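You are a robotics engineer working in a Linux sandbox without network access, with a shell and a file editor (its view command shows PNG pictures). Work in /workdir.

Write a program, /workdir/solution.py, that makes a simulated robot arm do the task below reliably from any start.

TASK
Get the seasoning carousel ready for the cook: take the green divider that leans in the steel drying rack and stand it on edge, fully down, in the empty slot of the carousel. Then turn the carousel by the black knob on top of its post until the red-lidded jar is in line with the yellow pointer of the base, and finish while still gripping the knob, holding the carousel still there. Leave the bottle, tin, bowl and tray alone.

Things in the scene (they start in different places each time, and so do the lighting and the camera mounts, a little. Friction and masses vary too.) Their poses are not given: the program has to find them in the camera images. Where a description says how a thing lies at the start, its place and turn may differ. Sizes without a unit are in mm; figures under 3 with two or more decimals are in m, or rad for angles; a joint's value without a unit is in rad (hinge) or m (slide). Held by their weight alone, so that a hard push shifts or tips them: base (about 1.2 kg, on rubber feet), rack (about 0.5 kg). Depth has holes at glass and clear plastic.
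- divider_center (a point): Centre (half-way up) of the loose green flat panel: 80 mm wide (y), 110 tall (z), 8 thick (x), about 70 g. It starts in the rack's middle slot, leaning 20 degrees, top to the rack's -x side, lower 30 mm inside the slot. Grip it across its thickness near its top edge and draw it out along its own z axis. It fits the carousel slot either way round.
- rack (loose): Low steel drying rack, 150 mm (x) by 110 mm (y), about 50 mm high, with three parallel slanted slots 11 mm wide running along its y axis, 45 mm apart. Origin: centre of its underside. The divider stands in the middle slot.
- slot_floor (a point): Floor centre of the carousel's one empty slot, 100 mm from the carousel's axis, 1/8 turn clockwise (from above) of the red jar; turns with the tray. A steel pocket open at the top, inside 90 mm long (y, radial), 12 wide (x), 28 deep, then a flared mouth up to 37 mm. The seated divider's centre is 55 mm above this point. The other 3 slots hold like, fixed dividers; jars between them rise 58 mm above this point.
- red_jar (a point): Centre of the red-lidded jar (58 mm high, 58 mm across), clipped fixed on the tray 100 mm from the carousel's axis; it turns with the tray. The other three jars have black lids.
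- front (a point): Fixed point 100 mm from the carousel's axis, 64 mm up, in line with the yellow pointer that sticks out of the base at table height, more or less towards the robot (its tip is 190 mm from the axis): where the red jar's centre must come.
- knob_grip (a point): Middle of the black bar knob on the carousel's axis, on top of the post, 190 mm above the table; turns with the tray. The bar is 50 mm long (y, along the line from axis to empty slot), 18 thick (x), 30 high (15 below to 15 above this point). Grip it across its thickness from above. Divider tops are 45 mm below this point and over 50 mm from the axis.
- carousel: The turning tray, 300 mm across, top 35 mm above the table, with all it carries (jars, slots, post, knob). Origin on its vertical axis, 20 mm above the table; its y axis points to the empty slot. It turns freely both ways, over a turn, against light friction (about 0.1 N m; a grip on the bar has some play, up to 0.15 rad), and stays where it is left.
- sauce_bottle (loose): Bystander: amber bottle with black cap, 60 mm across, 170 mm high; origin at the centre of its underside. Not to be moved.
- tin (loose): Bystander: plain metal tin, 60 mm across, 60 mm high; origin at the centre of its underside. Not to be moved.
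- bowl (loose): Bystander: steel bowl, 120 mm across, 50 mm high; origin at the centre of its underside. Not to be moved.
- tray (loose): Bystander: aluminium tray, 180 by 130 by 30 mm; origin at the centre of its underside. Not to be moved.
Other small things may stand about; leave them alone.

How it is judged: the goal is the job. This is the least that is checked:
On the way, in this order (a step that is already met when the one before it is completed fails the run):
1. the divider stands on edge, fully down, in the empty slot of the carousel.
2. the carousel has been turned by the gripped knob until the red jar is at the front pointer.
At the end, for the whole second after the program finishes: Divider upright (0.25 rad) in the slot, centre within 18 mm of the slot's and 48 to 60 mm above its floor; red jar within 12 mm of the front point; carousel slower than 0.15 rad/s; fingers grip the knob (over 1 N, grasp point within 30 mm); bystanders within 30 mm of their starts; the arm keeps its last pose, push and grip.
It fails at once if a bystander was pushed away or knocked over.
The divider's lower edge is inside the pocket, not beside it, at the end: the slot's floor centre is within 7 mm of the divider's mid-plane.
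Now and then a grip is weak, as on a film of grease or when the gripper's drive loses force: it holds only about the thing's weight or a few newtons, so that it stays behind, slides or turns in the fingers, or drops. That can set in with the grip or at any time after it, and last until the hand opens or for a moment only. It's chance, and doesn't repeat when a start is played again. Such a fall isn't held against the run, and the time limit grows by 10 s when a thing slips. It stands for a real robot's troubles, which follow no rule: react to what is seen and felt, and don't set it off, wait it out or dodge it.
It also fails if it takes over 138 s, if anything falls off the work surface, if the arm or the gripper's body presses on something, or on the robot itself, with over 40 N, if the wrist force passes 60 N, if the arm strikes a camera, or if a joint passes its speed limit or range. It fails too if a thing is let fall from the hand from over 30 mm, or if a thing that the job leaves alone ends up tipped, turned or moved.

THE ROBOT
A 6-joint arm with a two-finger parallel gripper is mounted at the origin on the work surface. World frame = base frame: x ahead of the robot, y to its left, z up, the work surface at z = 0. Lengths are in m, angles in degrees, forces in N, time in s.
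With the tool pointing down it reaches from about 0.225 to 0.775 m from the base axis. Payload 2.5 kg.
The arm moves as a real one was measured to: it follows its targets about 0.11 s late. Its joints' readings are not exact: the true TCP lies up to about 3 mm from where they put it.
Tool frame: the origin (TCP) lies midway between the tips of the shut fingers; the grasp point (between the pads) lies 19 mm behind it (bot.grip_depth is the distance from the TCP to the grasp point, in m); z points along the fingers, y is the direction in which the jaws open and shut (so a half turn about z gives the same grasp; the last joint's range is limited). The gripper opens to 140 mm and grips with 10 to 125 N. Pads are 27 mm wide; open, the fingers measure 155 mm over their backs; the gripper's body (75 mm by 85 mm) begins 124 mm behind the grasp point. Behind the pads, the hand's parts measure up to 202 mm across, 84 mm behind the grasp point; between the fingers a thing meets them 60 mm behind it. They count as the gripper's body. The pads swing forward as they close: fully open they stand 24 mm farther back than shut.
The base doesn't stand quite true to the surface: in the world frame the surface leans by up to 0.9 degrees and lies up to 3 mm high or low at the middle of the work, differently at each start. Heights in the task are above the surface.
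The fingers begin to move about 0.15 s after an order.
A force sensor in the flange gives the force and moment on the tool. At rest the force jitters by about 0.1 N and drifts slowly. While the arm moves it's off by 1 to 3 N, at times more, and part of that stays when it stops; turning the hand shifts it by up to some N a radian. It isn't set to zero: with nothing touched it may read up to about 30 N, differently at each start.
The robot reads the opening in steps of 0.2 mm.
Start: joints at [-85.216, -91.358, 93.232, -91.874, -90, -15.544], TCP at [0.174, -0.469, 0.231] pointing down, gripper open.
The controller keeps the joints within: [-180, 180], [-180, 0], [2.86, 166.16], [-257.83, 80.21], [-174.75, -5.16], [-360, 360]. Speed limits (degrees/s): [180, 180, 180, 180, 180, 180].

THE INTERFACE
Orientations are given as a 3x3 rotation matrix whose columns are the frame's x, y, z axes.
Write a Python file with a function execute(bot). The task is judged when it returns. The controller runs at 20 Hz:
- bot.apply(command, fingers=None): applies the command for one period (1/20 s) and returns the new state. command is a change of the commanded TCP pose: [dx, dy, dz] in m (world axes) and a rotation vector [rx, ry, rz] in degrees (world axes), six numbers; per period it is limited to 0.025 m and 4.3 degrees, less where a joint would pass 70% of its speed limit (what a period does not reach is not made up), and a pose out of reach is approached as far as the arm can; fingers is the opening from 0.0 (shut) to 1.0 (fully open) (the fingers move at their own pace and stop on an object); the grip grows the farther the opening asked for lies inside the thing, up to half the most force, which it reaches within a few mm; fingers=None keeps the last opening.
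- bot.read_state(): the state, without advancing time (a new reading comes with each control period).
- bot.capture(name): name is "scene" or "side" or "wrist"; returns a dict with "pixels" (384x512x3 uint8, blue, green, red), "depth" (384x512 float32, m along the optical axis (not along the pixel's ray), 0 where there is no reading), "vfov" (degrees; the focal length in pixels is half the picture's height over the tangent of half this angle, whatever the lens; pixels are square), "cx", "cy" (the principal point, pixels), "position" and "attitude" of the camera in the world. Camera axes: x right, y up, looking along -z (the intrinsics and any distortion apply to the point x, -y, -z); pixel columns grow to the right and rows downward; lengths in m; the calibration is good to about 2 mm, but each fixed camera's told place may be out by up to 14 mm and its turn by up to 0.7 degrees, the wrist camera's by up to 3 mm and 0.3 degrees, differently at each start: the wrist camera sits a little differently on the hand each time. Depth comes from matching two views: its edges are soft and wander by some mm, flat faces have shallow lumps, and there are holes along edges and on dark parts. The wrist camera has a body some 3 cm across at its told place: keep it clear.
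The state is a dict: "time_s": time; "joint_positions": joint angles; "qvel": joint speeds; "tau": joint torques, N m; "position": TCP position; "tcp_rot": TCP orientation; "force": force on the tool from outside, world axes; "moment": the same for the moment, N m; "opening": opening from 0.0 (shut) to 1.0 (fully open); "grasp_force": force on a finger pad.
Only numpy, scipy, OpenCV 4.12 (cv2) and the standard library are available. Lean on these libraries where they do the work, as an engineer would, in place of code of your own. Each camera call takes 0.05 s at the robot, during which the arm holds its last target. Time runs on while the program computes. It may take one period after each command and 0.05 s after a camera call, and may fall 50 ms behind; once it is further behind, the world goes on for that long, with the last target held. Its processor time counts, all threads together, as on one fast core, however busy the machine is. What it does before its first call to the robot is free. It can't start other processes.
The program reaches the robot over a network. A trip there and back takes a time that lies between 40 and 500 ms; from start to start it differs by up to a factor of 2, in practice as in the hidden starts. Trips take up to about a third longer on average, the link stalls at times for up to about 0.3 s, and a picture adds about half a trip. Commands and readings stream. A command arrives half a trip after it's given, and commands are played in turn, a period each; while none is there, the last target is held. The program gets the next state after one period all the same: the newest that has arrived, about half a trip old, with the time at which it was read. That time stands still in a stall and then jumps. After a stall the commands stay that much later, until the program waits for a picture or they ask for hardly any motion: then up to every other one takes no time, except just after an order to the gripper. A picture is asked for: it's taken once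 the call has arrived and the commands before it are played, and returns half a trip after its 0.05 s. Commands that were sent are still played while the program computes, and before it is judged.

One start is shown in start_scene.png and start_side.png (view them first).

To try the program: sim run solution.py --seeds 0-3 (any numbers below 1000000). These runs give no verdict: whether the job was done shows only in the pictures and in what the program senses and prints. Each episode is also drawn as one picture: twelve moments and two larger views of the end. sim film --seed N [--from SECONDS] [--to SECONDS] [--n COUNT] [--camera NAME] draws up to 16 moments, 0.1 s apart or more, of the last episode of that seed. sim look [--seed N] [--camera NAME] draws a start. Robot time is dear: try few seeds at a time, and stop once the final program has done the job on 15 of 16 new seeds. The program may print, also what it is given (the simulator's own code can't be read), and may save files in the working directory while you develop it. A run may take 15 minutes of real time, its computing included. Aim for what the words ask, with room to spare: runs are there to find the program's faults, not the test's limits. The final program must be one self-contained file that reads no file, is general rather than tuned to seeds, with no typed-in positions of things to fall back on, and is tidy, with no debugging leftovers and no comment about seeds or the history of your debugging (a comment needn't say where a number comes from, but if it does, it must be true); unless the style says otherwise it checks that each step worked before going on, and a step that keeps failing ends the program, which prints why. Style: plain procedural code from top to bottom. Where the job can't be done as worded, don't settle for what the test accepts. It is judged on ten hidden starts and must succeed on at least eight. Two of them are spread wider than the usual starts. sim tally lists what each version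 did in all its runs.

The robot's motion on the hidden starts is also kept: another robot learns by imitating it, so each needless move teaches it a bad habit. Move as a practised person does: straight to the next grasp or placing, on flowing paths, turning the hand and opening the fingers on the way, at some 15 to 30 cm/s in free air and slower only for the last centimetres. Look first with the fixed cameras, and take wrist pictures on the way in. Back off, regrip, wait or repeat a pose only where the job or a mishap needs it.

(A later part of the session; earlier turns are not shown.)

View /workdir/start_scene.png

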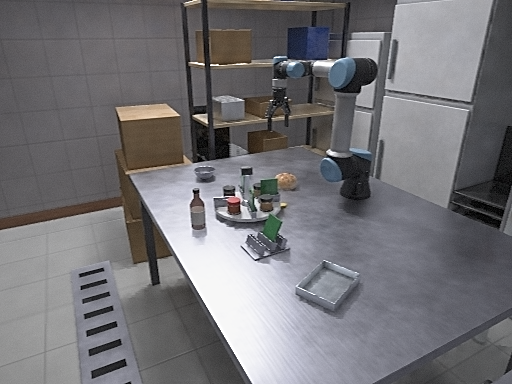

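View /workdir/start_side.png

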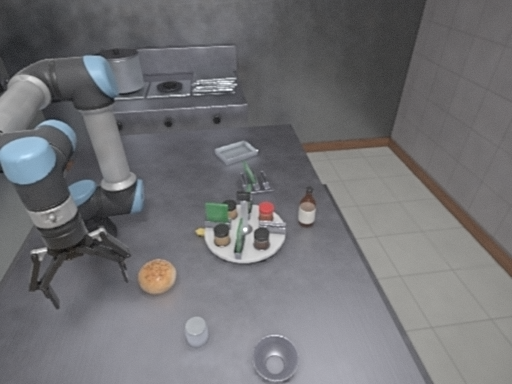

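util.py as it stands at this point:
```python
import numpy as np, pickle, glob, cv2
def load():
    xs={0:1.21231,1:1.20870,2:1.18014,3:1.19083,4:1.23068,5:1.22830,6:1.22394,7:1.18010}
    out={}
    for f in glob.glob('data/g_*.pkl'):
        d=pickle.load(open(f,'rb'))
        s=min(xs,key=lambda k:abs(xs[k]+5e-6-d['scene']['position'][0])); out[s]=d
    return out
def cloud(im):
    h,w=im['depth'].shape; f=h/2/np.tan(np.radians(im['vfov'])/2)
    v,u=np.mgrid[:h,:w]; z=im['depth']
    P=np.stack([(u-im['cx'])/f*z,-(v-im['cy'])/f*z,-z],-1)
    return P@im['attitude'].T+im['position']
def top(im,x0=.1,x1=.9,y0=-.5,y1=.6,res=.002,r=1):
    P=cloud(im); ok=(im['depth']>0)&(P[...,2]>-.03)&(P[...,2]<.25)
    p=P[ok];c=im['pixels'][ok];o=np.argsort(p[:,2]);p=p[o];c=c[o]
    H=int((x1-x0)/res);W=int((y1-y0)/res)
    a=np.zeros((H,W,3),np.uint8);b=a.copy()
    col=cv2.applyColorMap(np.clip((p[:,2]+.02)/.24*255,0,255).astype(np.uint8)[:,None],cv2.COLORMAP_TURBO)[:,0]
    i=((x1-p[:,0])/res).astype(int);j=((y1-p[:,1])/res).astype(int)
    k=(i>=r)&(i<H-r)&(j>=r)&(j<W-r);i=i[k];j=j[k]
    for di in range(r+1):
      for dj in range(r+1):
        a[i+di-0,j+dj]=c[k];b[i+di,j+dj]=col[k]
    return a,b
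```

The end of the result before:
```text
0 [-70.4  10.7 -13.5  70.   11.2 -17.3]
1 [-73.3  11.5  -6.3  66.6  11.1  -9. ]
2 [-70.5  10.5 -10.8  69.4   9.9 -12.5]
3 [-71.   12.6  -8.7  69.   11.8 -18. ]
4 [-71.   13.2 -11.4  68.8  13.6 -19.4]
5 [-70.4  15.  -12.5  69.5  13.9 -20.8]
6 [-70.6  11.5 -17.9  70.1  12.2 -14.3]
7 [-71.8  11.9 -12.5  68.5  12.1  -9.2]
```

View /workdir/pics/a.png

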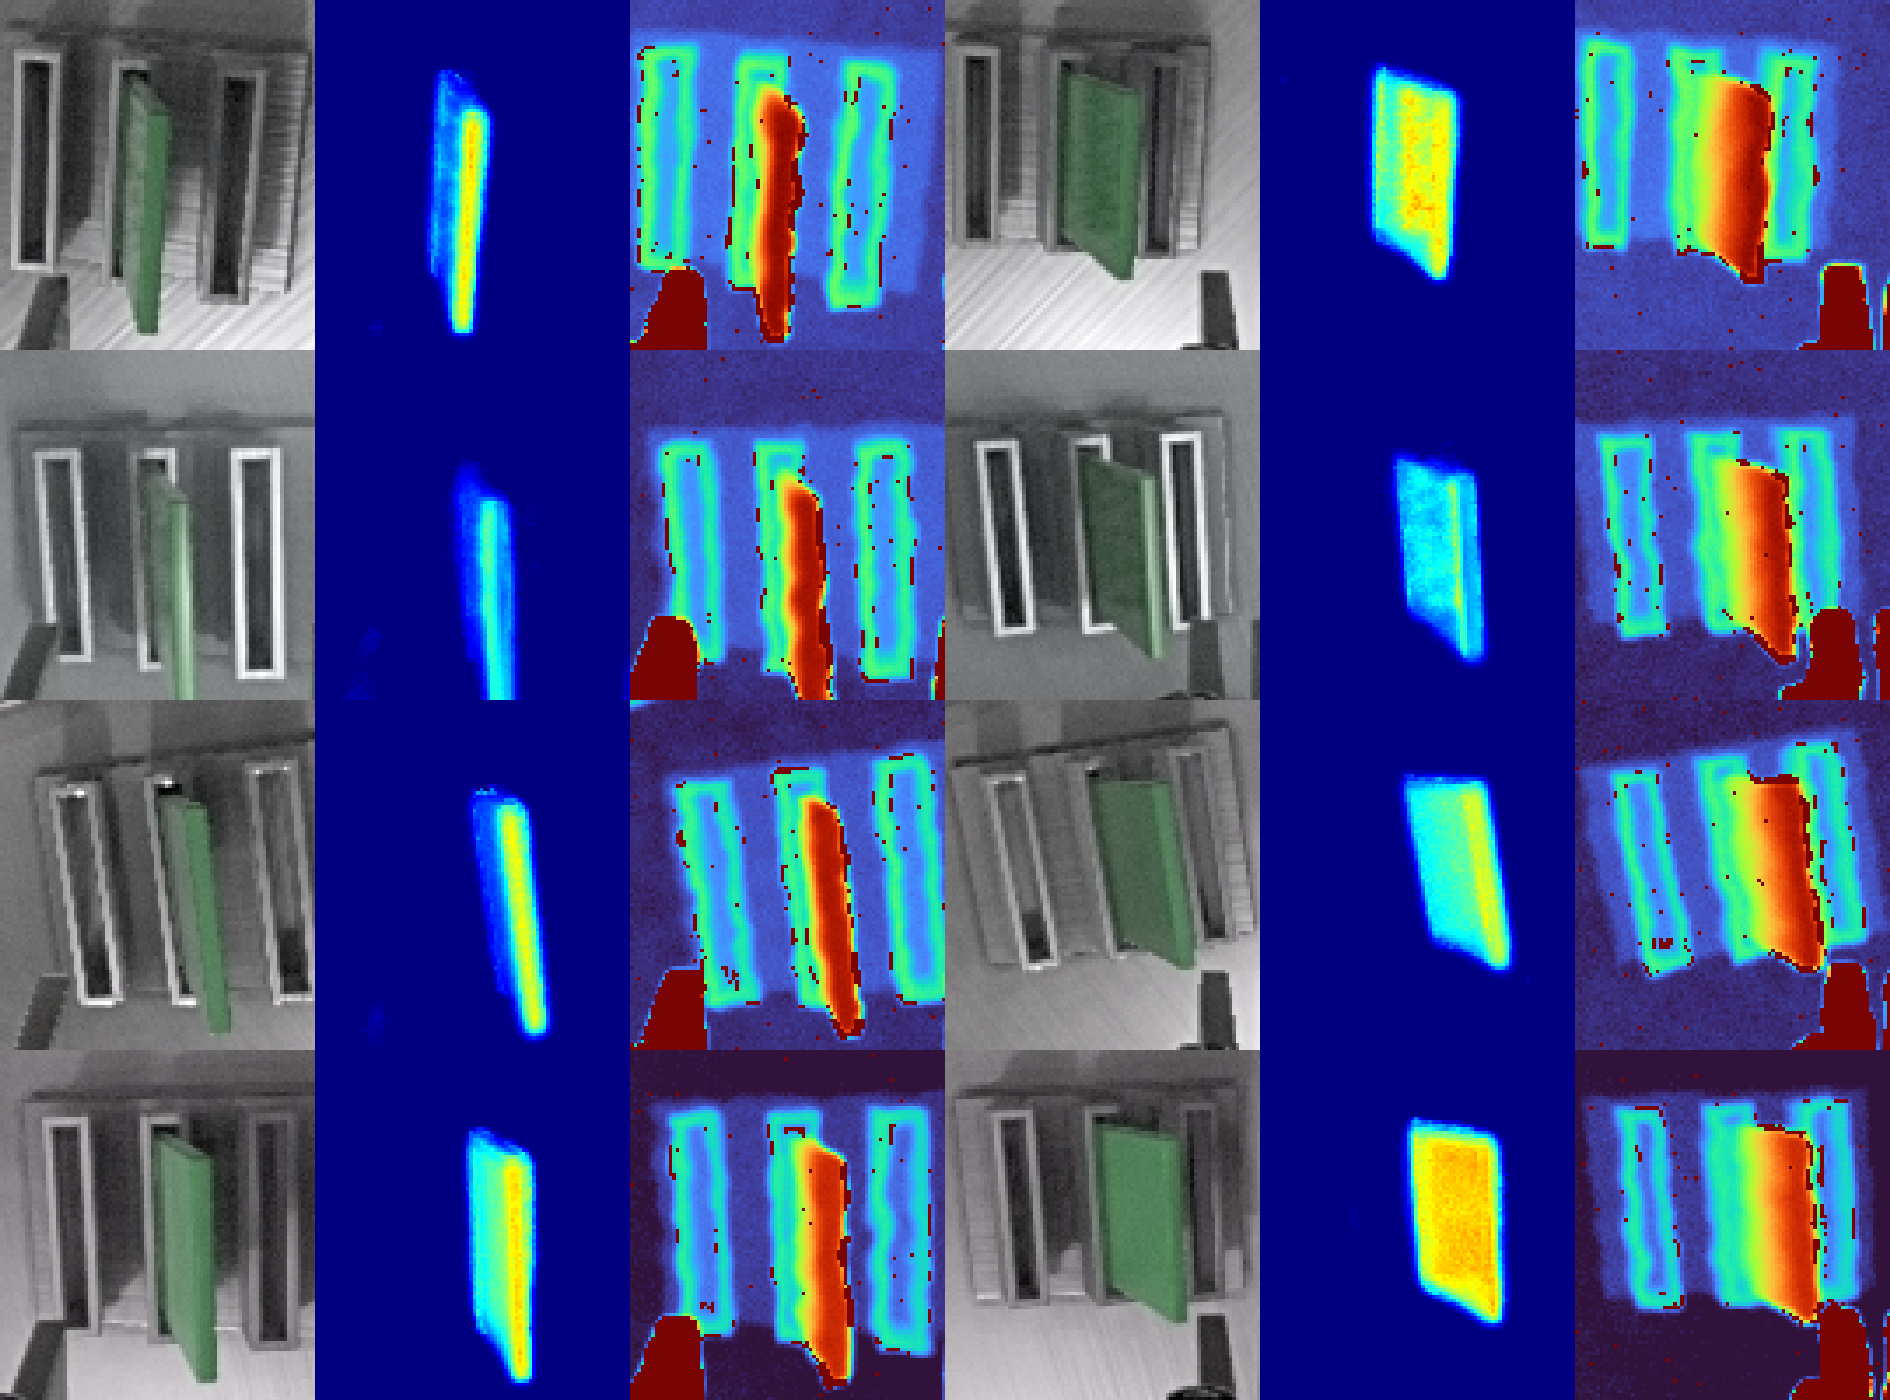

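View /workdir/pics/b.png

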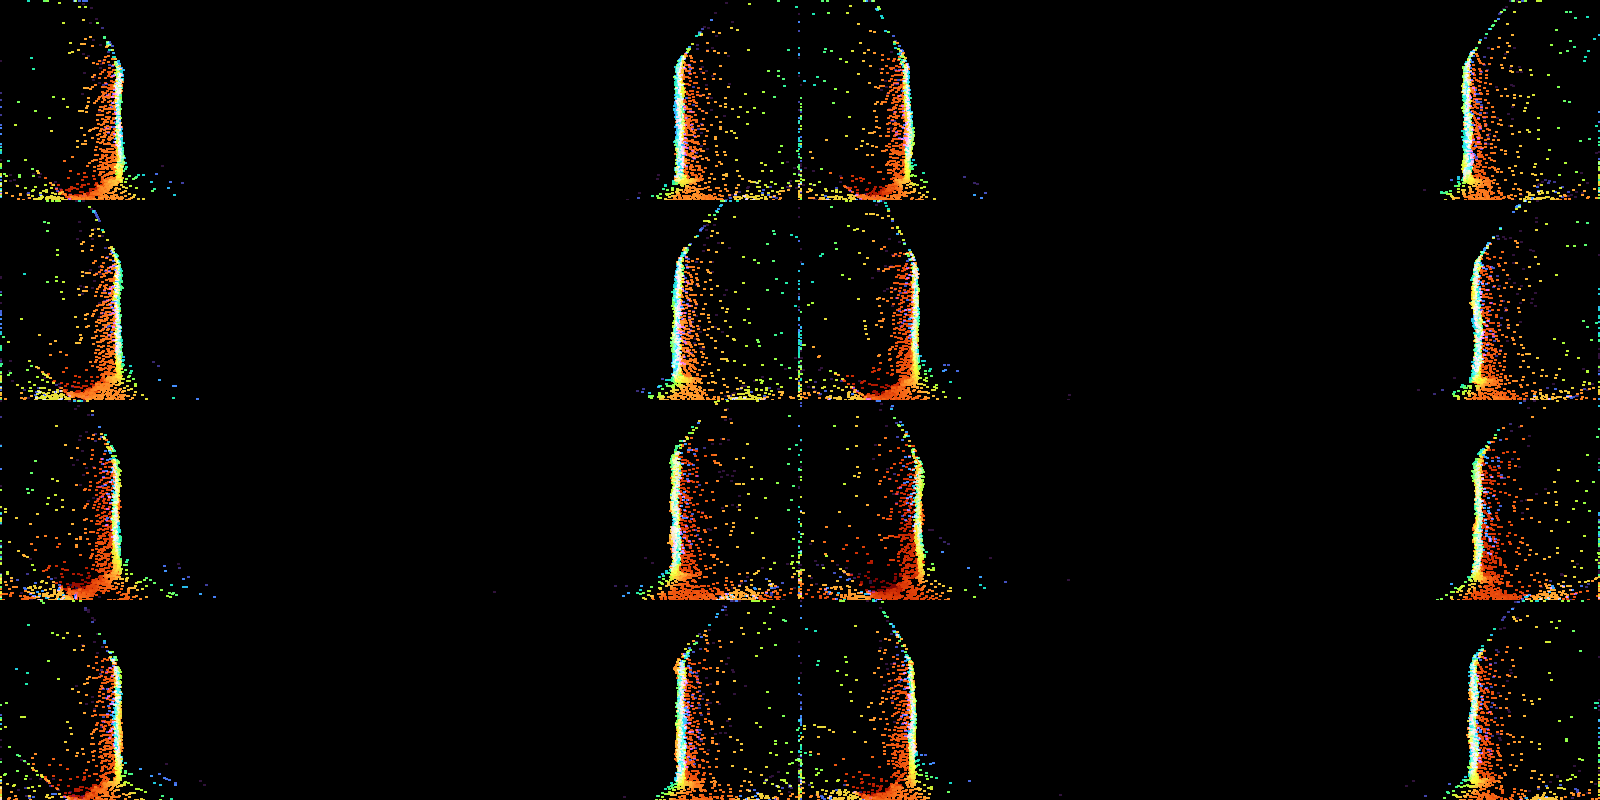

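```bash
cd /workdir; cat > p1.py <<'E'
"""Stand the loose divider in the seasoning carousel, then turn the red jar to the pointer.

Poses are 4x4 matrices in the world frame; lengths are in m and angles in rad.
"""
import itertools
from types import SimpleNamespace

import cv2
import numpy as np
from scipy.optimize import least_squares
from scipy.spatial import cKDTree
from scipy.spatial.transform import Rotation, Slerp

# The things. Heights are above the table.
PANEL = np.array([0.004, 0.040, 0.055])      # the divider's half sizes
RACK_LEAN = np.radians(20)
RACK_DEPTH = 0.030
TRAY_RADIUS, TRAY_TOP = 0.150, 0.035
RING = 0.100                                 # radius on which slots and jars stand
JAR_RADIUS, JAR_TOP = 0.029, 0.093
SLOT_MOUTH, DIVIDER_TOP = 0.072, 0.145
KNOB_HALF, KNOB_TOP = np.array([0.009, 0.025]), 0.205
BOTTLE_TOP = 0.170
JAR_ANGLE = np.radians(135)                  # the red jar's bearing in the carousel's frame

# The hand.
STROKE = 0.140
PAD_FRONT = 0.012                            # tool x at which the soft depth shows a pad's front

# The motion.
PERIOD = 0.05
FAST, SLOW = 0.27, 0.06                      # m/s
TURN_RATE = np.radians(70)

X, Y, Z = np.eye(3)
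CORNERS = np.array(list(itertools.product((-1, 1), repeat=3))) * PANEL


class Failure(Exception):
    """A step that cannot be completed."""


# ---------------------------------------------------------------- geometry

def pose(position=(0, 0, 0), rotation=np.eye(3)):
    result = np.eye(4)
    result[:3, :3], result[:3, 3] = rotation, position
    return result


def turn(rotvec):
    return pose(rotation=Rotation.from_rotvec(rotvec).as_matrix())


def inverse(frame):
    return np.linalg.inv(frame)


def transform(frame, points):
    return points @ frame[:3, :3].T + frame[:3, 3]


def shifted(frame, offset):
    return pose(offset) @ frame


def unit(vector):
    return vector / np.linalg.norm(vector)


def wrap(angle):
    return (angle + np.pi) % (2 * np.pi) - np.pi


def bearing(vector):
    return np.arctan2(vector[1], vector[0])


def angle_between(a, b):
    return Rotation.from_matrix(a[:3, :3].T @ b[:3, :3]).magnitude()


def box_distance(points, half):
    """Signed distance of points from a box (or rectangle) about the origin."""
    excess = np.abs(points) - half
    return np.linalg.norm(np.maximum(excess, 0), axis=-1) + np.minimum(excess.max(-1), 0)


def thin(items, count):
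    return items[::len(items) // count + 1]


# ---------------------------------------------------------------- pictures

def make_view(picture, correction=np.zeros(3)):
    """Points, heights above the table and colour scores of every pixel of a picture.

    correction is added to the camera's told place, in the camera's own axes.
    """
    depth = picture["depth"]
    camera = pose(picture["position"], picture["attitude"]) @ pose(correction)
    focal = depth.shape[0] / 2 / np.tan(np.radians(picture["vfov"]) / 2)
    row, col = np.indices(depth.shape, dtype=np.float32)
    rays = np.dstack([(col - picture["cx"]) / focal, (picture["cy"] - row) / focal, -np.ones_like(row)])
    rays = (rays.reshape(-1, 3) @ camera[:3, :3].T).reshape(rays.shape)
    points = camera[:3, 3] + rays * depth[..., None]
    valid = (depth > 0) & (points[..., 0] > 0.05) & (np.hypot(points[..., 0], points[..., 1]) < 0.95)

    low = thin(points[valid & (np.abs(points[..., 2]) < 0.05)], 4000)
    if len(low) < 200:
        raise Failure("the table is not in the picture")
    design = np.c_[low[:, :2], np.ones(len(low))]
    plane = np.array([0, 0, np.median(low[:, 2])])
    for band in (0.02, 0.01, 0.006, 0.004):
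        near = np.abs(design @ plane - low[:, 2]) < band
        plane = np.linalg.lstsq(design[near], low[near, 2], rcond=None)[0]
    table = pose((0, 0, plane[2])) @ turn([plane[1], -plane[0], 0])

    blue, green, red = cv2.split(picture["pixels"].astype(np.float32))
    return SimpleNamespace(
        camera=camera, focal=focal, centre=np.array([picture["cx"], picture["cy"]]),
        depth=depth, rays=rays, points=points, valid=valid, table=table,
        height=points[..., 2] - points[..., :2] @ plane[:2] - plane[2],
        green=(green - np.maximum(red, blue)) / (green + 20),
        red=np.minimum(red - green, red - 2 * green + blue) / (red + 20),
        yellow=(np.minimum(red, green) - blue) / (green + 20))


def project(view, points):
    """Pixels (column, row) and depths of world points."""
    local = (points - view.camera[:3, 3]) @ view.camera[:3, :3]
    depth = -local[:, 2]
    return view.centre + view.focal * local[:, :2] * [1, -1] / depth[:, None], depth


def grow(mask, pixels):
    return cv2.dilate(mask.astype(np.uint8), np.ones((2 * pixels + 1,) * 2, np.uint8)) > 0


def largest_blob(mask):
    _, labels, stats, _ = cv2.connectedComponentsWithStats(mask.astype(np.uint8))
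    return labels == 1 + stats[1:, cv2.CC_STAT_AREA].argmax()


def hand_offset(view, tool):
    """Where the wrist camera sees the middle of the open pads, in the tool frame.

    It is zero for a camera that sits as told.
    """
    points = transform(inverse(tool), view.points[view.depth > 0])
    points = points[(points[:, 2] > -0.060) & (points[:, 2] < -0.035) & (np.abs(points[:, 0]) < 0.03)]
    pads = []
    for side in (-1, 1):
        pad = points[np.abs(points[:, 1] - side * STROKE / 2) < 0.015]
        face = pad[np.abs(pad[:, 0]) < 0.007, 1]
        if len(face) < 20:
            return np.zeros(3)
        front = pad[(side * (pad[:, 1] - np.median(face)) > 0.002) & (pad[:, 0] > 0), 0]
        pads.append([np.median(front) - PAD_FRONT if len(front) > 20 else 0, np.median(face), 0])
    return np.clip(np.mean(pads, axis=0), -0.005, 0.005)


# ---------------------------------------------------------------- the carousel
# Its frame stands on the table, with z along the axis and y towards the empty slot.

def carousel_pose(table, x, y, yaw):
    return table @ pose((x, y, 0)) @ turn(Z * yaw)


def rough_carousel(views):
    """The carousel from the fixed cameras: a raised disc, turned as its red lid shows."""
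    cell = 0.005
    points = np.concatenate([np.c_[v.points[v.valid][:, :2], v.height[v.valid]] for v in views])
    red = np.concatenate([v.red[v.valid] for v in views])
    height = points[:, 2]
    cells = ((points[:, :2] + [0, 1]) / cell).astype(int)
    raised, bare = np.zeros((2, 200, 400), np.float32)
    raised[tuple(cells[(height > 0.02) & (height < DIVIDER_TOP)].T)] = 1
    bare[tuple(cells[height < 0.01].T)] = 1
    disc = cv2.getStructuringElement(cv2.MORPH_ELLIPSE, (round(2 * TRAY_RADIUS / cell) + 1,) * 2)
    score = cv2.filter2D(raised - bare, -1, disc.astype(np.float32))
    centre = (np.array(np.unravel_index(score.argmax(), score.shape)) + 0.5) * cell - [0, 1]

    spokes = points[:, :2] - centre
    lid = (red > 0.15) & (np.abs(np.hypot(*spokes.T) - RING) < 0.04) & (np.abs(height - JAR_TOP) < 0.02)
    if lid.sum() < 5:
        raise Failure("no carousel with a red lid is in sight")
    return carousel_pose(np.eye(4), *centre, bearing(np.median(spokes[lid], axis=0)) - JAR_ANGLE)


def outline_distance(points, level):
    """Signed distance of points (carousel frame, xy) from its parts whose top is at this level."""
    if level == TRAY_TOP:
        return np.hypot(*points.T) - TRAY_RADIUS
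    if level == JAR_TOP:
        return np.hypot(*(np.abs(points) - RING / np.sqrt(2)).T) - JAR_RADIUS
    return box_distance(points, KNOB_HALF)


def fit_carousel(view, guess):
    """The carousel in a wrist picture, from the rims of its tray, lids and knob."""
    levels = (TRAY_TOP, JAR_TOP, KNOB_TOP)
    to_table = inverse(view.table)
    start = to_table @ guess
    nearby = view.valid & (np.linalg.norm(view.points[..., :2] - guess[:2, 3], axis=-1) < 0.21)
    rims = []
    for level in levels:
        top = nearby & (np.abs(view.height - level) < 0.004)
        top = cv2.morphologyEx(top.astype(np.uint8), cv2.MORPH_OPEN, np.ones((7, 7), np.uint8)) > 0
        below = view.valid & (view.height < level - 0.004)
        rim = top & grow(below, 1) & ~grow(view.valid & (view.height > level + 0.01), 3)
        rims.append(transform(to_table, thin(view.points[rim], 300))[:, :2])

    def residuals(params):
        cos, sin = np.cos(params[2]), np.sin(params[2])
        rotation = np.array([[cos, -sin], [sin, cos]])
        errors = [outline_distance((rim - params[:2]) @ rotation, level) + params[3]
                  for rim, level in zip(rims, levels)]
        return np.concatenate(errors)

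    if len(rims[0]) < 30 or len(rims[1]) < 30:
        raise Failure("the carousel is not in the wrist picture")
    params = np.array([start[0, 3], start[1, 3], bearing(start[:, 0]), 0.002])
    for scale in (0.01, 0.002):
        params = least_squares(residuals, params, loss="cauchy", f_scale=scale,
                               x_scale=[1, 1, 10, 1], max_nfev=25).x
    if np.median(np.abs(residuals(params))) > 0.003:
        raise Failure("the carousel's shape does not match the wrist picture")
    return carousel_pose(view.table, *params[:3])


def pointer_points(view, carousel):
    """Where the yellow pixels beside the tray's rim lie on the table, from the axis."""
    spokes = view.points[..., :2] - carousel[:2, 3]
    radius = np.linalg.norm(spokes, axis=-1)
    towards_robot = spokes @ unit(-carousel[:2, 3]) > 0.3 * radius
    mask = (view.valid & (view.yellow > 0.2) & (view.height < 0.022) & towards_robot
            & (radius > 0.14) & (radius < 0.21))
    return largest_blob(mask) if mask.any() else mask


# ---------------------------------------------------------------- the divider

def loose_green(view, carousel, threshold):
    """Green pixels that are not on the carousel's three fixed dividers."""
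    mask = view.valid & (view.green > threshold)
    local = transform(inverse(carousel), view.points[mask])
    along, across = np.abs(local[:, :2]).max(1), np.abs(local[:, :2]).min(1)
    return mask


def fit_panel(view, blob, guess, slack):
    """Fit the divider to a green blob's depth and outline; returns its pose and the misfit.

    slack is how far the guess may be out, along and about the divider's own axes.
    """
    inner = blob & view.valid & ~grow(~blob, 1)
    surface = thin(view.points[inner], 200)
    contours = cv2.findContours(blob.astype(np.uint8), cv2.RETR_EXTERNAL, cv2.CHAIN_APPROX_NONE)[0]
    outline = thin(np.concatenate(contours)[:, 0].astype(float), 200)

    def placed(params):
        return guess @ pose(params[:3]) @ turn(params[3:])

    def residuals(params):
        panel = placed(params)
        pixels = project(view, transform(panel, CORNERS))[0]
        hull = pixels[cv2.convexHull(pixels.astype(np.float32), returnPoints=False)[:, 0]]
        sides = np.roll(hull, -1, axis=0) - hull
        normals = sides[:, ::-1] * [1, -1] / np.linalg.norm(sides, axis=1)[:, None]
        outside = (outline @ normals.T - (hull * normals).sum(1)).max(1)
        off_surface = box_distance(transform(inverse(panel), surface), PANEL) / 0.0015
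        # An outline inside the model's may be that of something in front, so it counts for less.
        return np.r_[np.where(outside > 0, np.arcsinh(outside), np.tanh(outside)),
                     np.arcsinh(off_surface), params / slack]

    fit = least_squares(residuals, np.zeros(6), x_scale=[1, 1, 1, 20, 20, 20], max_nfev=25, ftol=1e-4)
    return placed(fit.x), np.sqrt(np.mean(fit.fun ** 2))


def panel_guesses(view, blob):
    """Poses that put a corner of the divider on a corner of the blob's flat face."""
    points = view.points[blob & view.valid & ~grow(~blob, 2)]
    middle = np.median(points, axis=0)
    points = points[np.linalg.norm(points - middle, axis=1) < 0.09]
    for _ in range(2):
        axes = np.linalg.svd(points - points.mean(0), full_matrices=False)[2]
        off_plane = np.abs((points - points.mean(0)) @ axes[2])
        points = points[off_plane < max(0.002, 3 * np.median(off_plane))]
    middle = points.mean(0)
    normal = axes[2] * np.sign(axes[2] @ (view.camera[:3, 3] - middle))
    flat = ((points - middle) @ axes[:2].T).astype(np.float32)
    corners = cv2.boxPoints(cv2.minAreaRect(flat)) @ axes[:2] + middle - normal * PANEL[0]
    guesses = []
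    for index, way in itertools.product(range(4), (-1, 1)):
        up = unit(corners[(index + way) % 4] - corners[index])
        side = unit(corners[(index - way) % 4] - corners[index])
        centre = corners[index] + side * (PANEL[1] - 0.003) + up * (PANEL[2] - 0.003)
        guesses.append(pose(centre, np.c_[normal, np.cross(up, normal), up]))
    return guesses


def contradiction(view, panel):
    """Share of the divider that would lie under the table or where the camera sees past it."""
    grid = np.array(list(itertools.product([0], np.linspace(-0.9, 0.9, 9), np.linspace(-0.9, 0.9, 11))))
    points = transform(panel, grid * PANEL)
    pixels, depth = project(view, points)
    col, row = np.clip(np.round(pixels), 0, np.array(view.depth.shape[::-1]) - 1).astype(int).T
    seen_past = (view.depth[row, col] > depth + 0.002) & (view.green[row, col] < 0.04)
    return np.mean(seen_past | (transform(inverse(view.table), points)[:, 2] < 0))
E
cat > v.py <<'E'
from util import *
from p1 import *
import time
np.set_printoptions(suppress=True,linewidth=200)
W=[pickle.load(open('data/w_%s.pkl'%x,'rb')) for x in('1.2123','1.2087','1.1801','1.1908')]
D=load()
def draw(a,v,pts,k=4,closed=True):
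    px=project(v,pts)[0];cv2.polylines(a,[((px+.5)*k*16-8).astype(np.int32)],closed,(0,255,255),1,cv2.LINE_AA,4)
tiles=[];t2=[]
for s,d in enumerate(W):
    st=D[s]['state'];tool=pose(st['position'],st['tcp_rot']);v=make_view(D[s]['wrist']);off=hand_offset(v,tool)
    corr=-v.camera[:3,:3].T@tool[:3,:3]@off
    c0=rough_carousel([make_view(d[n]) for n in('side','scene')]);print(s,'off',off*1e3,'rough',c0[:3,3],np.degrees(bearing(c0[:,1])))
    for n in 'CE':
        t=time.time();v=make_view(d[n],corr);t1=time.time();c=fit_carousel(v,c0);print(' ',n,(c[:3,3]*1e3).round(1),np.degrees(bearing(c[:,1])).round(2),np.degrees(c[:2,2]).round(2),round(t1-t,3),round(time.time()-t1,3))
        a=cv2.resize(d[n]['pixels'],None,fx=2,fy=2,interpolation=cv2.INTER_CUBIC);th=np.linspace(0,6.283,60)
        ci=lambda x,y,r,z:transform(c,np.c_[x+r*np.cos(th),y+r*np.sin(th),z+0*th])
        draw(a,v,ci(0,0,.15,.035),2)
        for x in(-.0707,.0707):
            for y in(-.0707,.0707):draw(a,v,ci(x,y,.029,.093),2)
        sq=np.array([[1,1],[1,-1],[-1,-1],[-1,1]])
        draw(a,v,transform(c,np.c_[sq*KNOB_HALF,[.205]*4]),2)
        draw(a,v,transform(c,np.c_[sq*[.006,.045]+[0,.1],[.063]*4]),2)
        for x in(-.1,.1):draw(a,v,transform(c,np.c_[sq*[.04,.004]+[x,0],[.145]*4]),2)
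        tiles.append(a[0:560,300:800])
        loc=transform(inverse(c),v.points[v.valid]);print('    levels',[np.median(loc[(abs(loc[:,2]-L)<.006)&(outline_distance(loc[:,:2],L)<-.005),2]*1e3).round(1) for L in(TRAY_TOP,JAR_TOP,KNOB_TOP)])
    for n in ['A','B','B2']:
        v=make_view(d[n],corr);m=(v.green>.06)&(np.linalg.norm(v.points-d['c'][2][1],axis=-1)<.1)
        lab=cv2.connectedComponents((v.green>.06).astype(np.uint8))[1];blob=lab==np.bincount(lab[m]).argmax()
        blob&=v.green>.5*np.median(v.green[blob])
        t=time.time()
        if n=='A':g=min(panel_guesses(v,blob),key=lambda g:contradiction(v,g))
        p,e=fit_panel(v,blob,g,np.array([.02]*3+[.3]*3));g=p
        up=p[:3,2]*np.sign(p[2,2]);print(' ',n,((p[:3,3]+up*.055)*1e3).round(1),'lean',np.degrees(np.arccos(up@v.table[:3,2])).round(1),'yaw',np.degrees(bearing(p[:,0])).round(1),'roll',np.degrees(p[:3,1]@v.table[:3,2]).round(1),'h',transform(inverse(v.table),p[:3,3]).round(4)[2],round(e,2),round(time.time()-t,3))
        a=cv2.resize(d[n]['pixels'],None,fx=4,fy=4,interpolation=cv2.INTER_CUBIC);C=transform(p,CORNERS)
        for q in([0,1,3,2],[4,5,7,6]):draw(a,v,C[q])
        if n!='B2':t2.append(a[520:1000,820:1220])
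cv2.imwrite('pics/a.png',np.vstack([np.hstack(tiles[:4]),np.hstack(tiles[4:])]))
cv2.imwrite('pics/b.png',np.vstack([np.hstack(t2[:4]),np.hstack(t2[4:])]))
E
OMP_NUM_THREADS=1 python3 v.py
```

View /workdir/pics/a.png

View /workdir/pics/b.png

```text
0 off [-0.99586971 -0.21415521  0.        ] rough [ 0.4975 -0.1575  0.    ] 168.88773551120488
  C [ 507.5 -162.1    4.5] 162.68 [ 0.04 -0.62] 0.012 0.023
    levels [np.float64(35.5), np.float64(93.3), np.float64(205.3)]
  E [ 507.8 -162.8    4.6] 162.81 [ 0.03 -0.62] 0.014 0.013
    levels [np.float64(35.5), np.float64(93.3), np.float64(205.3)]
  A [509.5 260.2 125.1] lean 26.0 yaw 40.9 roll -0.4 h 0.0674 0.64 0.014
  B [509.3 258.3 125.6] lean 25.9 yaw 41.3 roll 0.4 h 0.0679 0.58 0.009
  B2 [509.4 258.1 125.4] lean 26.3 yaw 40.7 roll 0.1 h 0.0679 0.59 0.008
1 off [-0.67845873 -3.33230962  0.        ] rough [0.5575 0.2425 0.    ] 53.912751969237924
  C [555.4 250.4   4.1] 56.71 [0.43 0.1 ] 0.01 0.013
    levels [np.float64(35.4), np.float64(93.1), np.float64(204.8)]
  E [554.4 250.9   4.1] 56.67 [0.47 0.13] 0.013 0.014
    levels [np.float64(35.5), np.float64(93.1), np.float64(204.8)]
  A [519.5 -20.8 121.7] lean 26.5 yaw -14.2 roll 1.5 h 0.0676 0.61 0.012
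  B [519.2 -19.  121.8] lean 25.2 yaw -15.1 roll 0.7 h 0.0672 0.58 0.009
  B2 [519.5 -18.6 121.5] lean 26.3 yaw -14.8 roll 0.5 h 0.0675 0.53 0.008
2 off [-1.77406067 -0.55546608  0.        ] rough [ 0.5575 -0.0775  0.    ] -20.594213182558207
  C [547.5 -93.2   0.9] -16.25 [-0.22 -0.54] 0.01 0.014
    levels [np.float64(35.5), np.float64(93.1), np.float64(205.1)]
  E [547.6 -92.4   1. ] -15.9 [-0.22 -0.54] 0.011 0.015
    levels [np.float64(35.5), np.float64(93.2), np.float64(204.8)]
  A [529.  181.6 120.6] lean 26.7 yaw -27.9 roll 0.9 h 0.0676 0.65 0.011
  B [530.1 183.6 121.1] lean 25.4 yaw -27.8 roll 0.1 h 0.0673 0.63 0.012
  B2 [530.5 185.  120.8] lean 26.3 yaw -28.3 roll 0.5 h 0.0673 0.7 0.013
3 off [ 0.24243156 -0.98201023  0.        ] rough [0.5675 0.1025 0.    ] -16.877514372682285
  C [558.9  99.1   0.3] -16.79 [-0.84 -0.35] 0.012 0.013
    levels [np.float64(35.6), np.float64(93.6), np.float64(207.3)]
  E [559.2  99.6   0.2] -16.52 [-0.84 -0.36] 0.01 0.013
    levels [np.float64(35.7), np.float64(93.6), np.float64(205.8)]
  A [ 500.2 -221.3  115.1] lean 25.5 yaw -11.9 roll 0.2 h 0.0676 0.63 0.026
  B [ 499.  -221.1  115.8] lean 25.6 yaw -12.6 roll 0.0 h 0.0681 0.56 0.009
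  B2 [ 498.4 -221.3  115.4] lean 26.3 yaw -11.9 roll 0.5 h 0.0681 0.68 0.011
```

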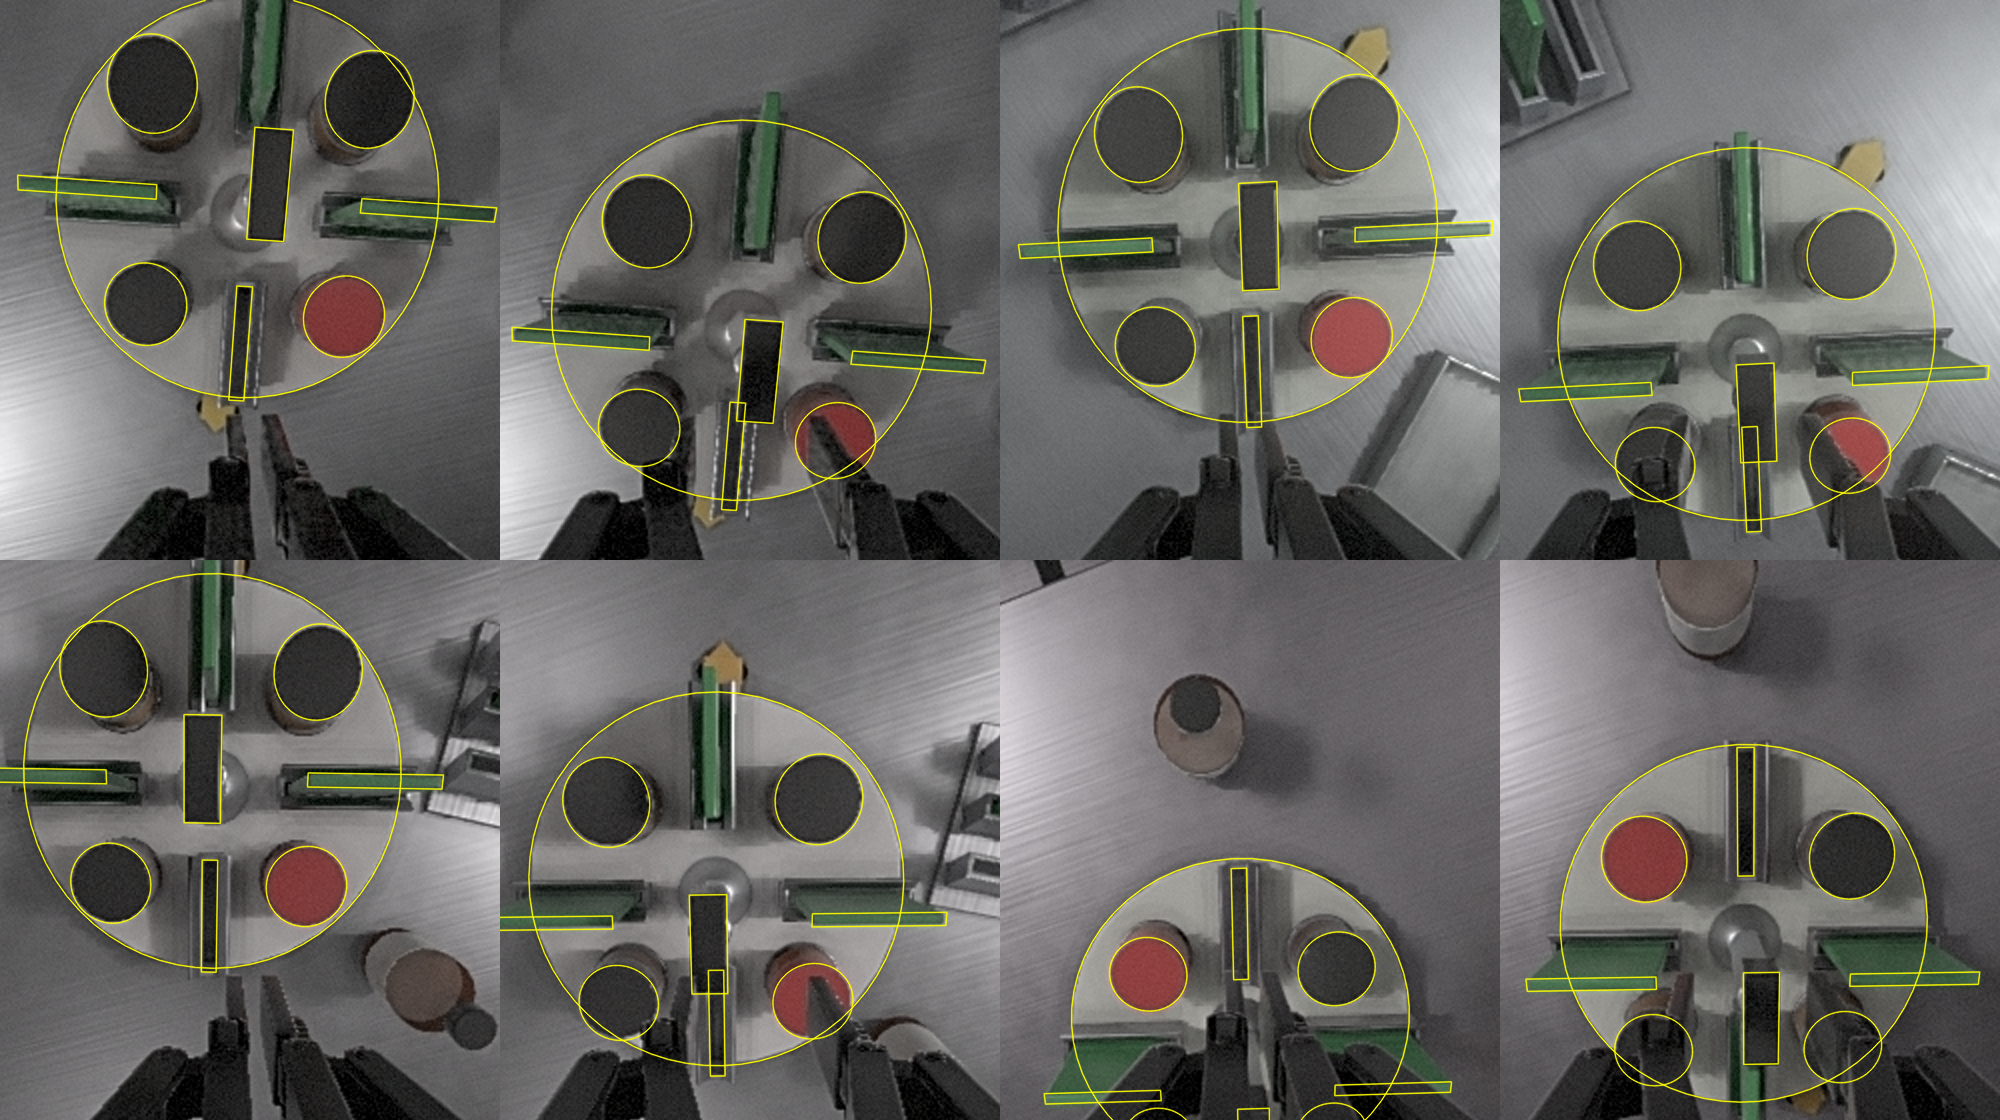

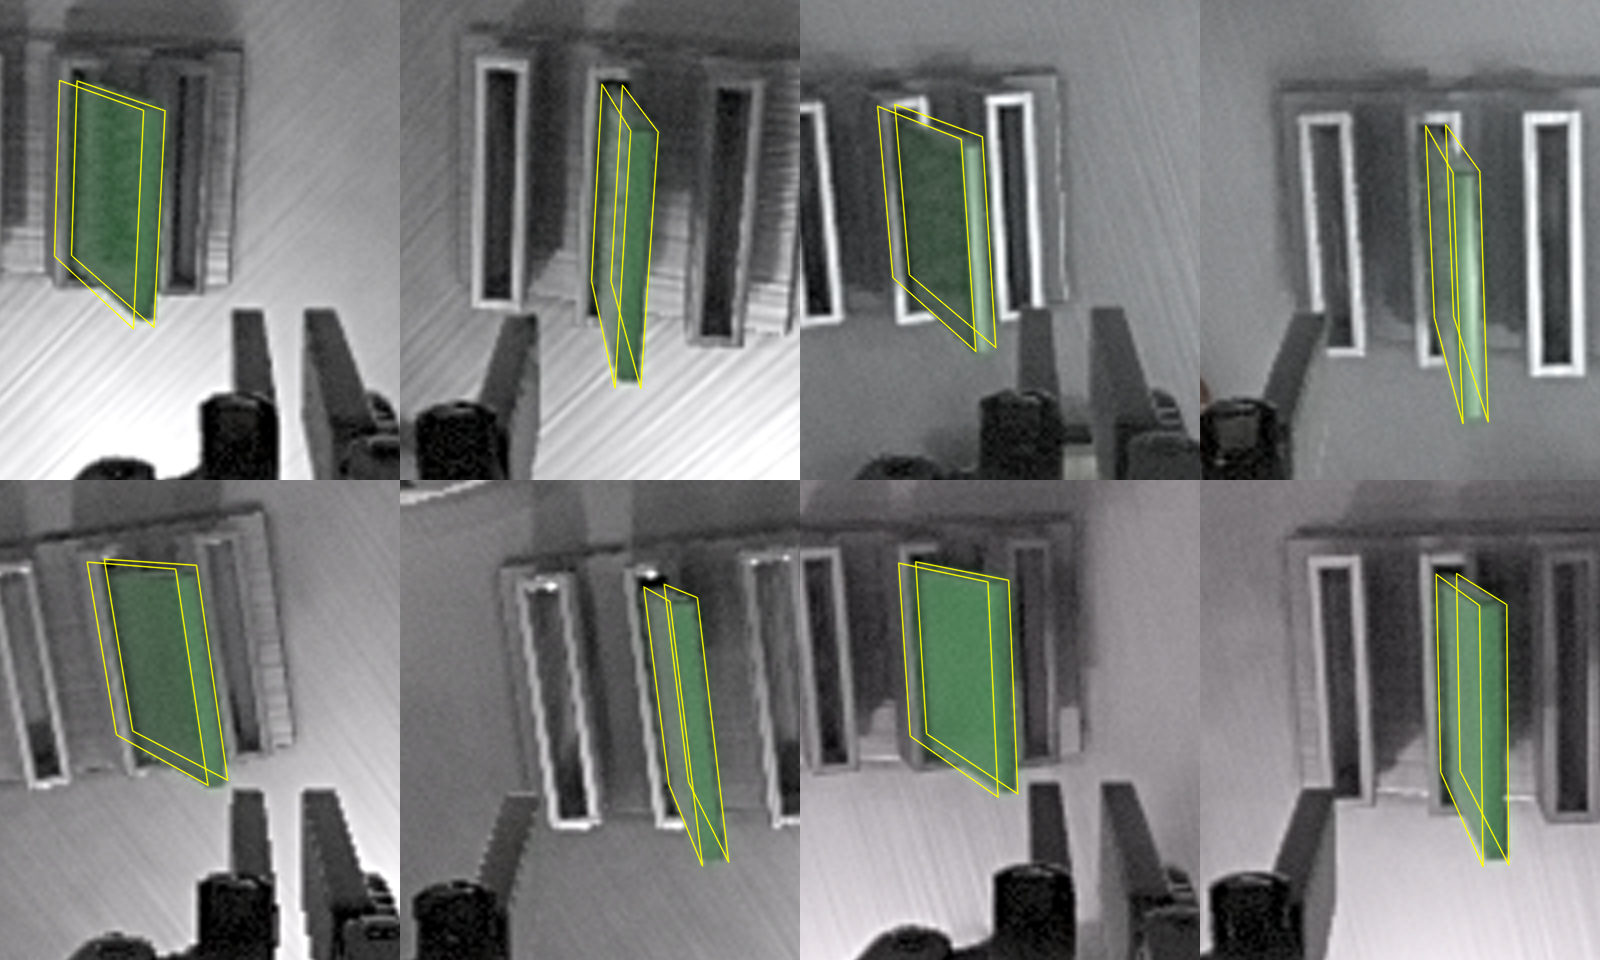

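```bash
cd /workdir; cat > v.py <<'E'
from util import *
import p1,re
src=open('p1.py').read().replace("np.ones((7, 7), np.uint8)","np.ones((K, K), np.uint8)").replace("< 0.004)\n        top","< TOL)\n        top").replace("level - 0.004","level - TOL").replace("level + 0.01), 3)","level + 0.02), K//2)").replace("> 0.003:","> 0.008:").replace("len(rims[1]) < 30","len(rims[1]) < 5")
exec(src)
np.set_printoptions(suppress=True,linewidth=200)
W=[pickle.load(open('data/w_%s.pkl'%x,'rb')) for x in('1.2123','1.2087','1.1801','1.1908')]
D=load()
def ptr(v,c,thr=.2):
    m=pointer_points(v,c)
    if not m.any():return None
    o=transform(inverse(v.table),v.camera[:3,3]);r=v.rays[m]@v.table[:3,:3];p=transform(v.table,o+r*((.008-o[2])/r[:,2])[:,None])[:,:2]-c[:2,3]
    R=np.hypot(*p.T);return int(m.sum()),np.degrees([bearing(p.mean(0)),bearing(p[R>np.percentile(R,60)].mean(0))]).round(1)%360,R.max().round(3).item(),np.median(v.height[m]).round(4).item()
for s in range(8):
    vs=[make_view(D[s][n]) for n in('side','scene')];c0=rough_carousel(vs);print(s,c0[:2,3],np.degrees(bearing(c0[:,1])).round(1))
    K=2;TOL=.008
    for v in vs:
        try:c=fit_carousel(v,c0);print('   fixed',c[:2,3].round(4),np.degrees(bearing(c[:,1])).round(1),ptr(v,c))
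        except Failure as e:print(e)
    K=7;TOL=.004
    if s<4:
      for n in 'CE':
        v=make_view(W[s][n]);c=fit_carousel(v,c0);print('   wrist',c[:2,3].round(4),np.degrees(bearing(c[:,1])).round(1),ptr(v,c))
      print('   A',ptr(make_view(W[s]['A']),c))
E
OMP_NUM_THREADS=1 python3 v.py; python3 - <<'E'
import pickle,numpy as np
d=pickle.load(open('/workdir/data/w_1.2087.pkl','rb'))
for q,Q,s in d['log'][:14]+d['log'][48:66]:print(round(s['time_s'],2),q.round(3),s['position'].round(3),round(s['opening'],3),s['force'].round(1))
E
```

```text
0 [ 0.4975 -0.1525] 170.9
   fixed [ 0.496  -0.1359] 164.1 None
   fixed [ 0.4983 -0.188 ] 156.7 (38, array([150.2, 151.6]), 0.199, 0.0049)
   wrist [ 0.5066 -0.1617] 162.7 (130, array([156.5, 157.4]), 0.187, 0.0122)
   wrist [ 0.5069 -0.1623] 162.8 (62, array([156. , 156.7]), 0.188, 0.0123)
   A (475, array([157. , 157.4]), 0.185, 0.0121)
1 [0.5575 0.2475] 54.3
   fixed [0.5454 0.2802] 58.4 (45, array([212.7, 213.1]), 0.191, 0.0092)
   fixed [0.5652 0.2175] 58.0 None
   wrist [0.5585 0.2489] 56.7 (325, array([201., 201.]), 0.187, 0.0118)
   wrist [0.5576 0.2494] 56.6 (290, array([201.2, 201.1]), 0.185, 0.0121)
   A (8, array([201.5, 201.3]), 0.188, 0.0095)
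2 [ 0.5575 -0.0775] -21.1
   fixed [ 0.5449 -0.0589] -14.2 (5, array([174.1, 174.4]), 0.152, 0.0024)
   fixed [ 0.5339 -0.1058] -13.7 (14, array([149.7, 148.5]), 0.183, 0.0064)
   wrist [ 0.549  -0.0942] -16.3 (5, array([155.9, 156.1]), 0.171, 0.0057)
   wrist [ 0.5492 -0.0934] -15.9 (209, array([160.7, 161.7]), 0.188, 0.0121)
   A (403, array([159.9, 159.7]), 0.188, 0.0121)
3 [0.5675 0.1075] -19.6
   fixed [0.5628 0.1322] -17.3 (32, array([195. , 195.3]), 0.178, 0.0069)
   fixed [0.5592 0.0781] -15.0 None
   wrist [0.5595 0.0999] -16.8 None
   wrist [0.5597 0.1005] -16.5 (128, array([184.4, 184.4]), 0.188, 0.0116)
   A None
4 [ 0.5475 -0.2325] 10.7
   fixed [ 0.5357 -0.2188] 13.7 (26, array([166.7, 165.9]), 0.165, 0.0126)
   fixed [ 0.551  -0.2311] 18.1 (5, array([154.3, 153.9]), 0.174, 0.0049)
5 [0.5725 0.1575] 69.2
   fixed [0.5604 0.1853] 78.5 (2, array([185.7, 185.5]), 0.163, 0.005)
   fixed [0.5852 0.1361] 77.3 (7, array([159. , 161.3]), 0.182, 0.0146)
6 [ 0.5125 -0.2125] 80.1
   fixed [ 0.5047 -0.1913] 83.6 (47, array([183.1, 183.4]), 0.172, 0.0112)
   fixed [ 0.524  -0.2459] 84.2 (2, array([157.2, 155.1]), 0.174, 0.0094)
7 [0.5825 0.1125] -72.2
   fixed [0.5805 0.1381] -73.7 (22, array([177.8, 177.8]), 0.171, 0.0101)
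   fixed [0.5669 0.0862] -74.3 (13, array([154.7, 157. ]), 0.175, 0.0117)
0.96 [ 0.174 -0.468  0.231] [ 0.174 -0.469  0.231] 1.0 [ 1.2 -8.9 -3.9]
1.01 [ 0.175 -0.466  0.231] [ 0.174 -0.469  0.231] 1.0 [ 1.1 -9.3 -4. ]
1.02 [ 0.177 -0.464  0.232] [ 0.174 -0.469  0.231] 1.0 [ 1.3 -9.1 -3.9]
1.03 [ 0.18  -0.459  0.232] [ 0.174 -0.469  0.231] 1.0 [ 1.2 -9.3 -3.9]
1.08 [ 0.184 -0.454  0.232] [ 0.174 -0.469  0.231] 1.0 [ 1.3 -9.1 -4. ]
1.2 [ 0.188 -0.448  0.233] [ 0.174 -0.469  0.231] 1.0 [ 1.  -9.1 -4. ]
1.24 [ 0.193 -0.44   0.233] [ 0.174 -0.469  0.231] 1.0 [ 1.3 -9.2 -3.9]
1.31 [ 0.199 -0.432  0.234] [ 0.174 -0.469  0.231] 1.0 [ 1.  -9.3 -3.3]
1.36 [ 0.206 -0.422  0.234] [ 0.174 -0.468  0.231] 1.0 [ 0.7 -9.8 -3.7]
1.38 [ 0.213 -0.412  0.235] [ 0.175 -0.467  0.231] 0.983 [ 1.2 -9.5 -3.6]
1.41 [ 0.221 -0.4    0.236] [ 0.175 -0.466  0.231] 0.944 [  1.1 -10.   -4.3]
1.46 [ 0.229 -0.388  0.236] [ 0.177 -0.463  0.231] 0.855 [ 0.7 -9.2 -4.8]
1.56 [ 0.238 -0.375  0.237] [ 0.183 -0.455  0.232] 0.677 [ 0.7 -9.5 -4. ]
1.61 [ 0.247 -0.361  0.238] [ 0.188 -0.449  0.232] 0.587 [ 0.4 -8.8 -5.1]
3.36 [ 0.488 -0.023  0.218] [ 0.478 -0.025  0.26 ] 0.451 [-3.2 -9.3 -4.2]
3.41 [ 0.489 -0.023  0.209] [ 0.479 -0.023  0.26 ] 0.451 [ -2.1 -10.   -3.3]
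3.44 [ 0.491 -0.024  0.202] [ 0.48  -0.022  0.26 ] 0.451 [ -2.3 -10.2  -3.1]
3.49 [ 0.491 -0.024  0.197] [ 0.481 -0.021  0.259] 0.451 [ -1.2 -10.6  -3.8]
3.56 [ 0.492 -0.024  0.196] [ 0.483 -0.021  0.254] 0.451 [ -1.8 -10.6  -2.6]
4.55 [ 0.491 -0.024  0.198] [ 0.492 -0.024  0.196] 0.451 [-5.4 -9.1 -4.1]
4.6 [ 0.491 -0.024  0.204] [ 0.492 -0.024  0.196] 0.451 [-5.  -9.2 -4.3]
4.67 [ 0.489 -0.023  0.213] [ 0.492 -0.024  0.196] 0.451 [-5.4 -9.3 -4. ]
4.72 [ 0.488 -0.023  0.225] [ 0.492 -0.024  0.196] 0.451 [-5.3 -9.  -4.2]
4.75 [ 0.486 -0.022  0.238] [ 0.492 -0.024  0.196] 0.451 [-5.1 -8.9 -4.1]
4.8 [ 0.485 -0.022  0.251] [ 0.492 -0.024  0.196] 0.451 [-5.  -8.8 -4. ]
4.84 [ 0.483 -0.021  0.263] [ 0.491 -0.024  0.196] 0.451 [-5.4 -9.3 -4.6]
4.89 [ 0.482 -0.021  0.272] [ 0.491 -0.024  0.196] 0.451 [-6.1 -9.1 -5.4]
4.95 [ 0.481 -0.021  0.278] [ 0.49  -0.023  0.2  ] 0.433 [ -6.1 -10.   -6.7]
5.01 [ 0.481 -0.02   0.28 ] [ 0.489 -0.023  0.209] 0.336 [-5.9 -9.  -5.6]
5.54 [ 0.481 -0.019  0.28 ] [ 0.481 -0.021  0.278] 0.06 [ -2.3 -10.1  -3.9]
5.59 [ 0.483 -0.016  0.28 ] [ 0.481 -0.021  0.278] 0.06 [ -2.8 -10.2  -4.2]
5.64 [ 0.484 -0.011  0.279] [ 0.481 -0.021  0.278] 0.06 [ -3.  -10.3  -4.4]
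```

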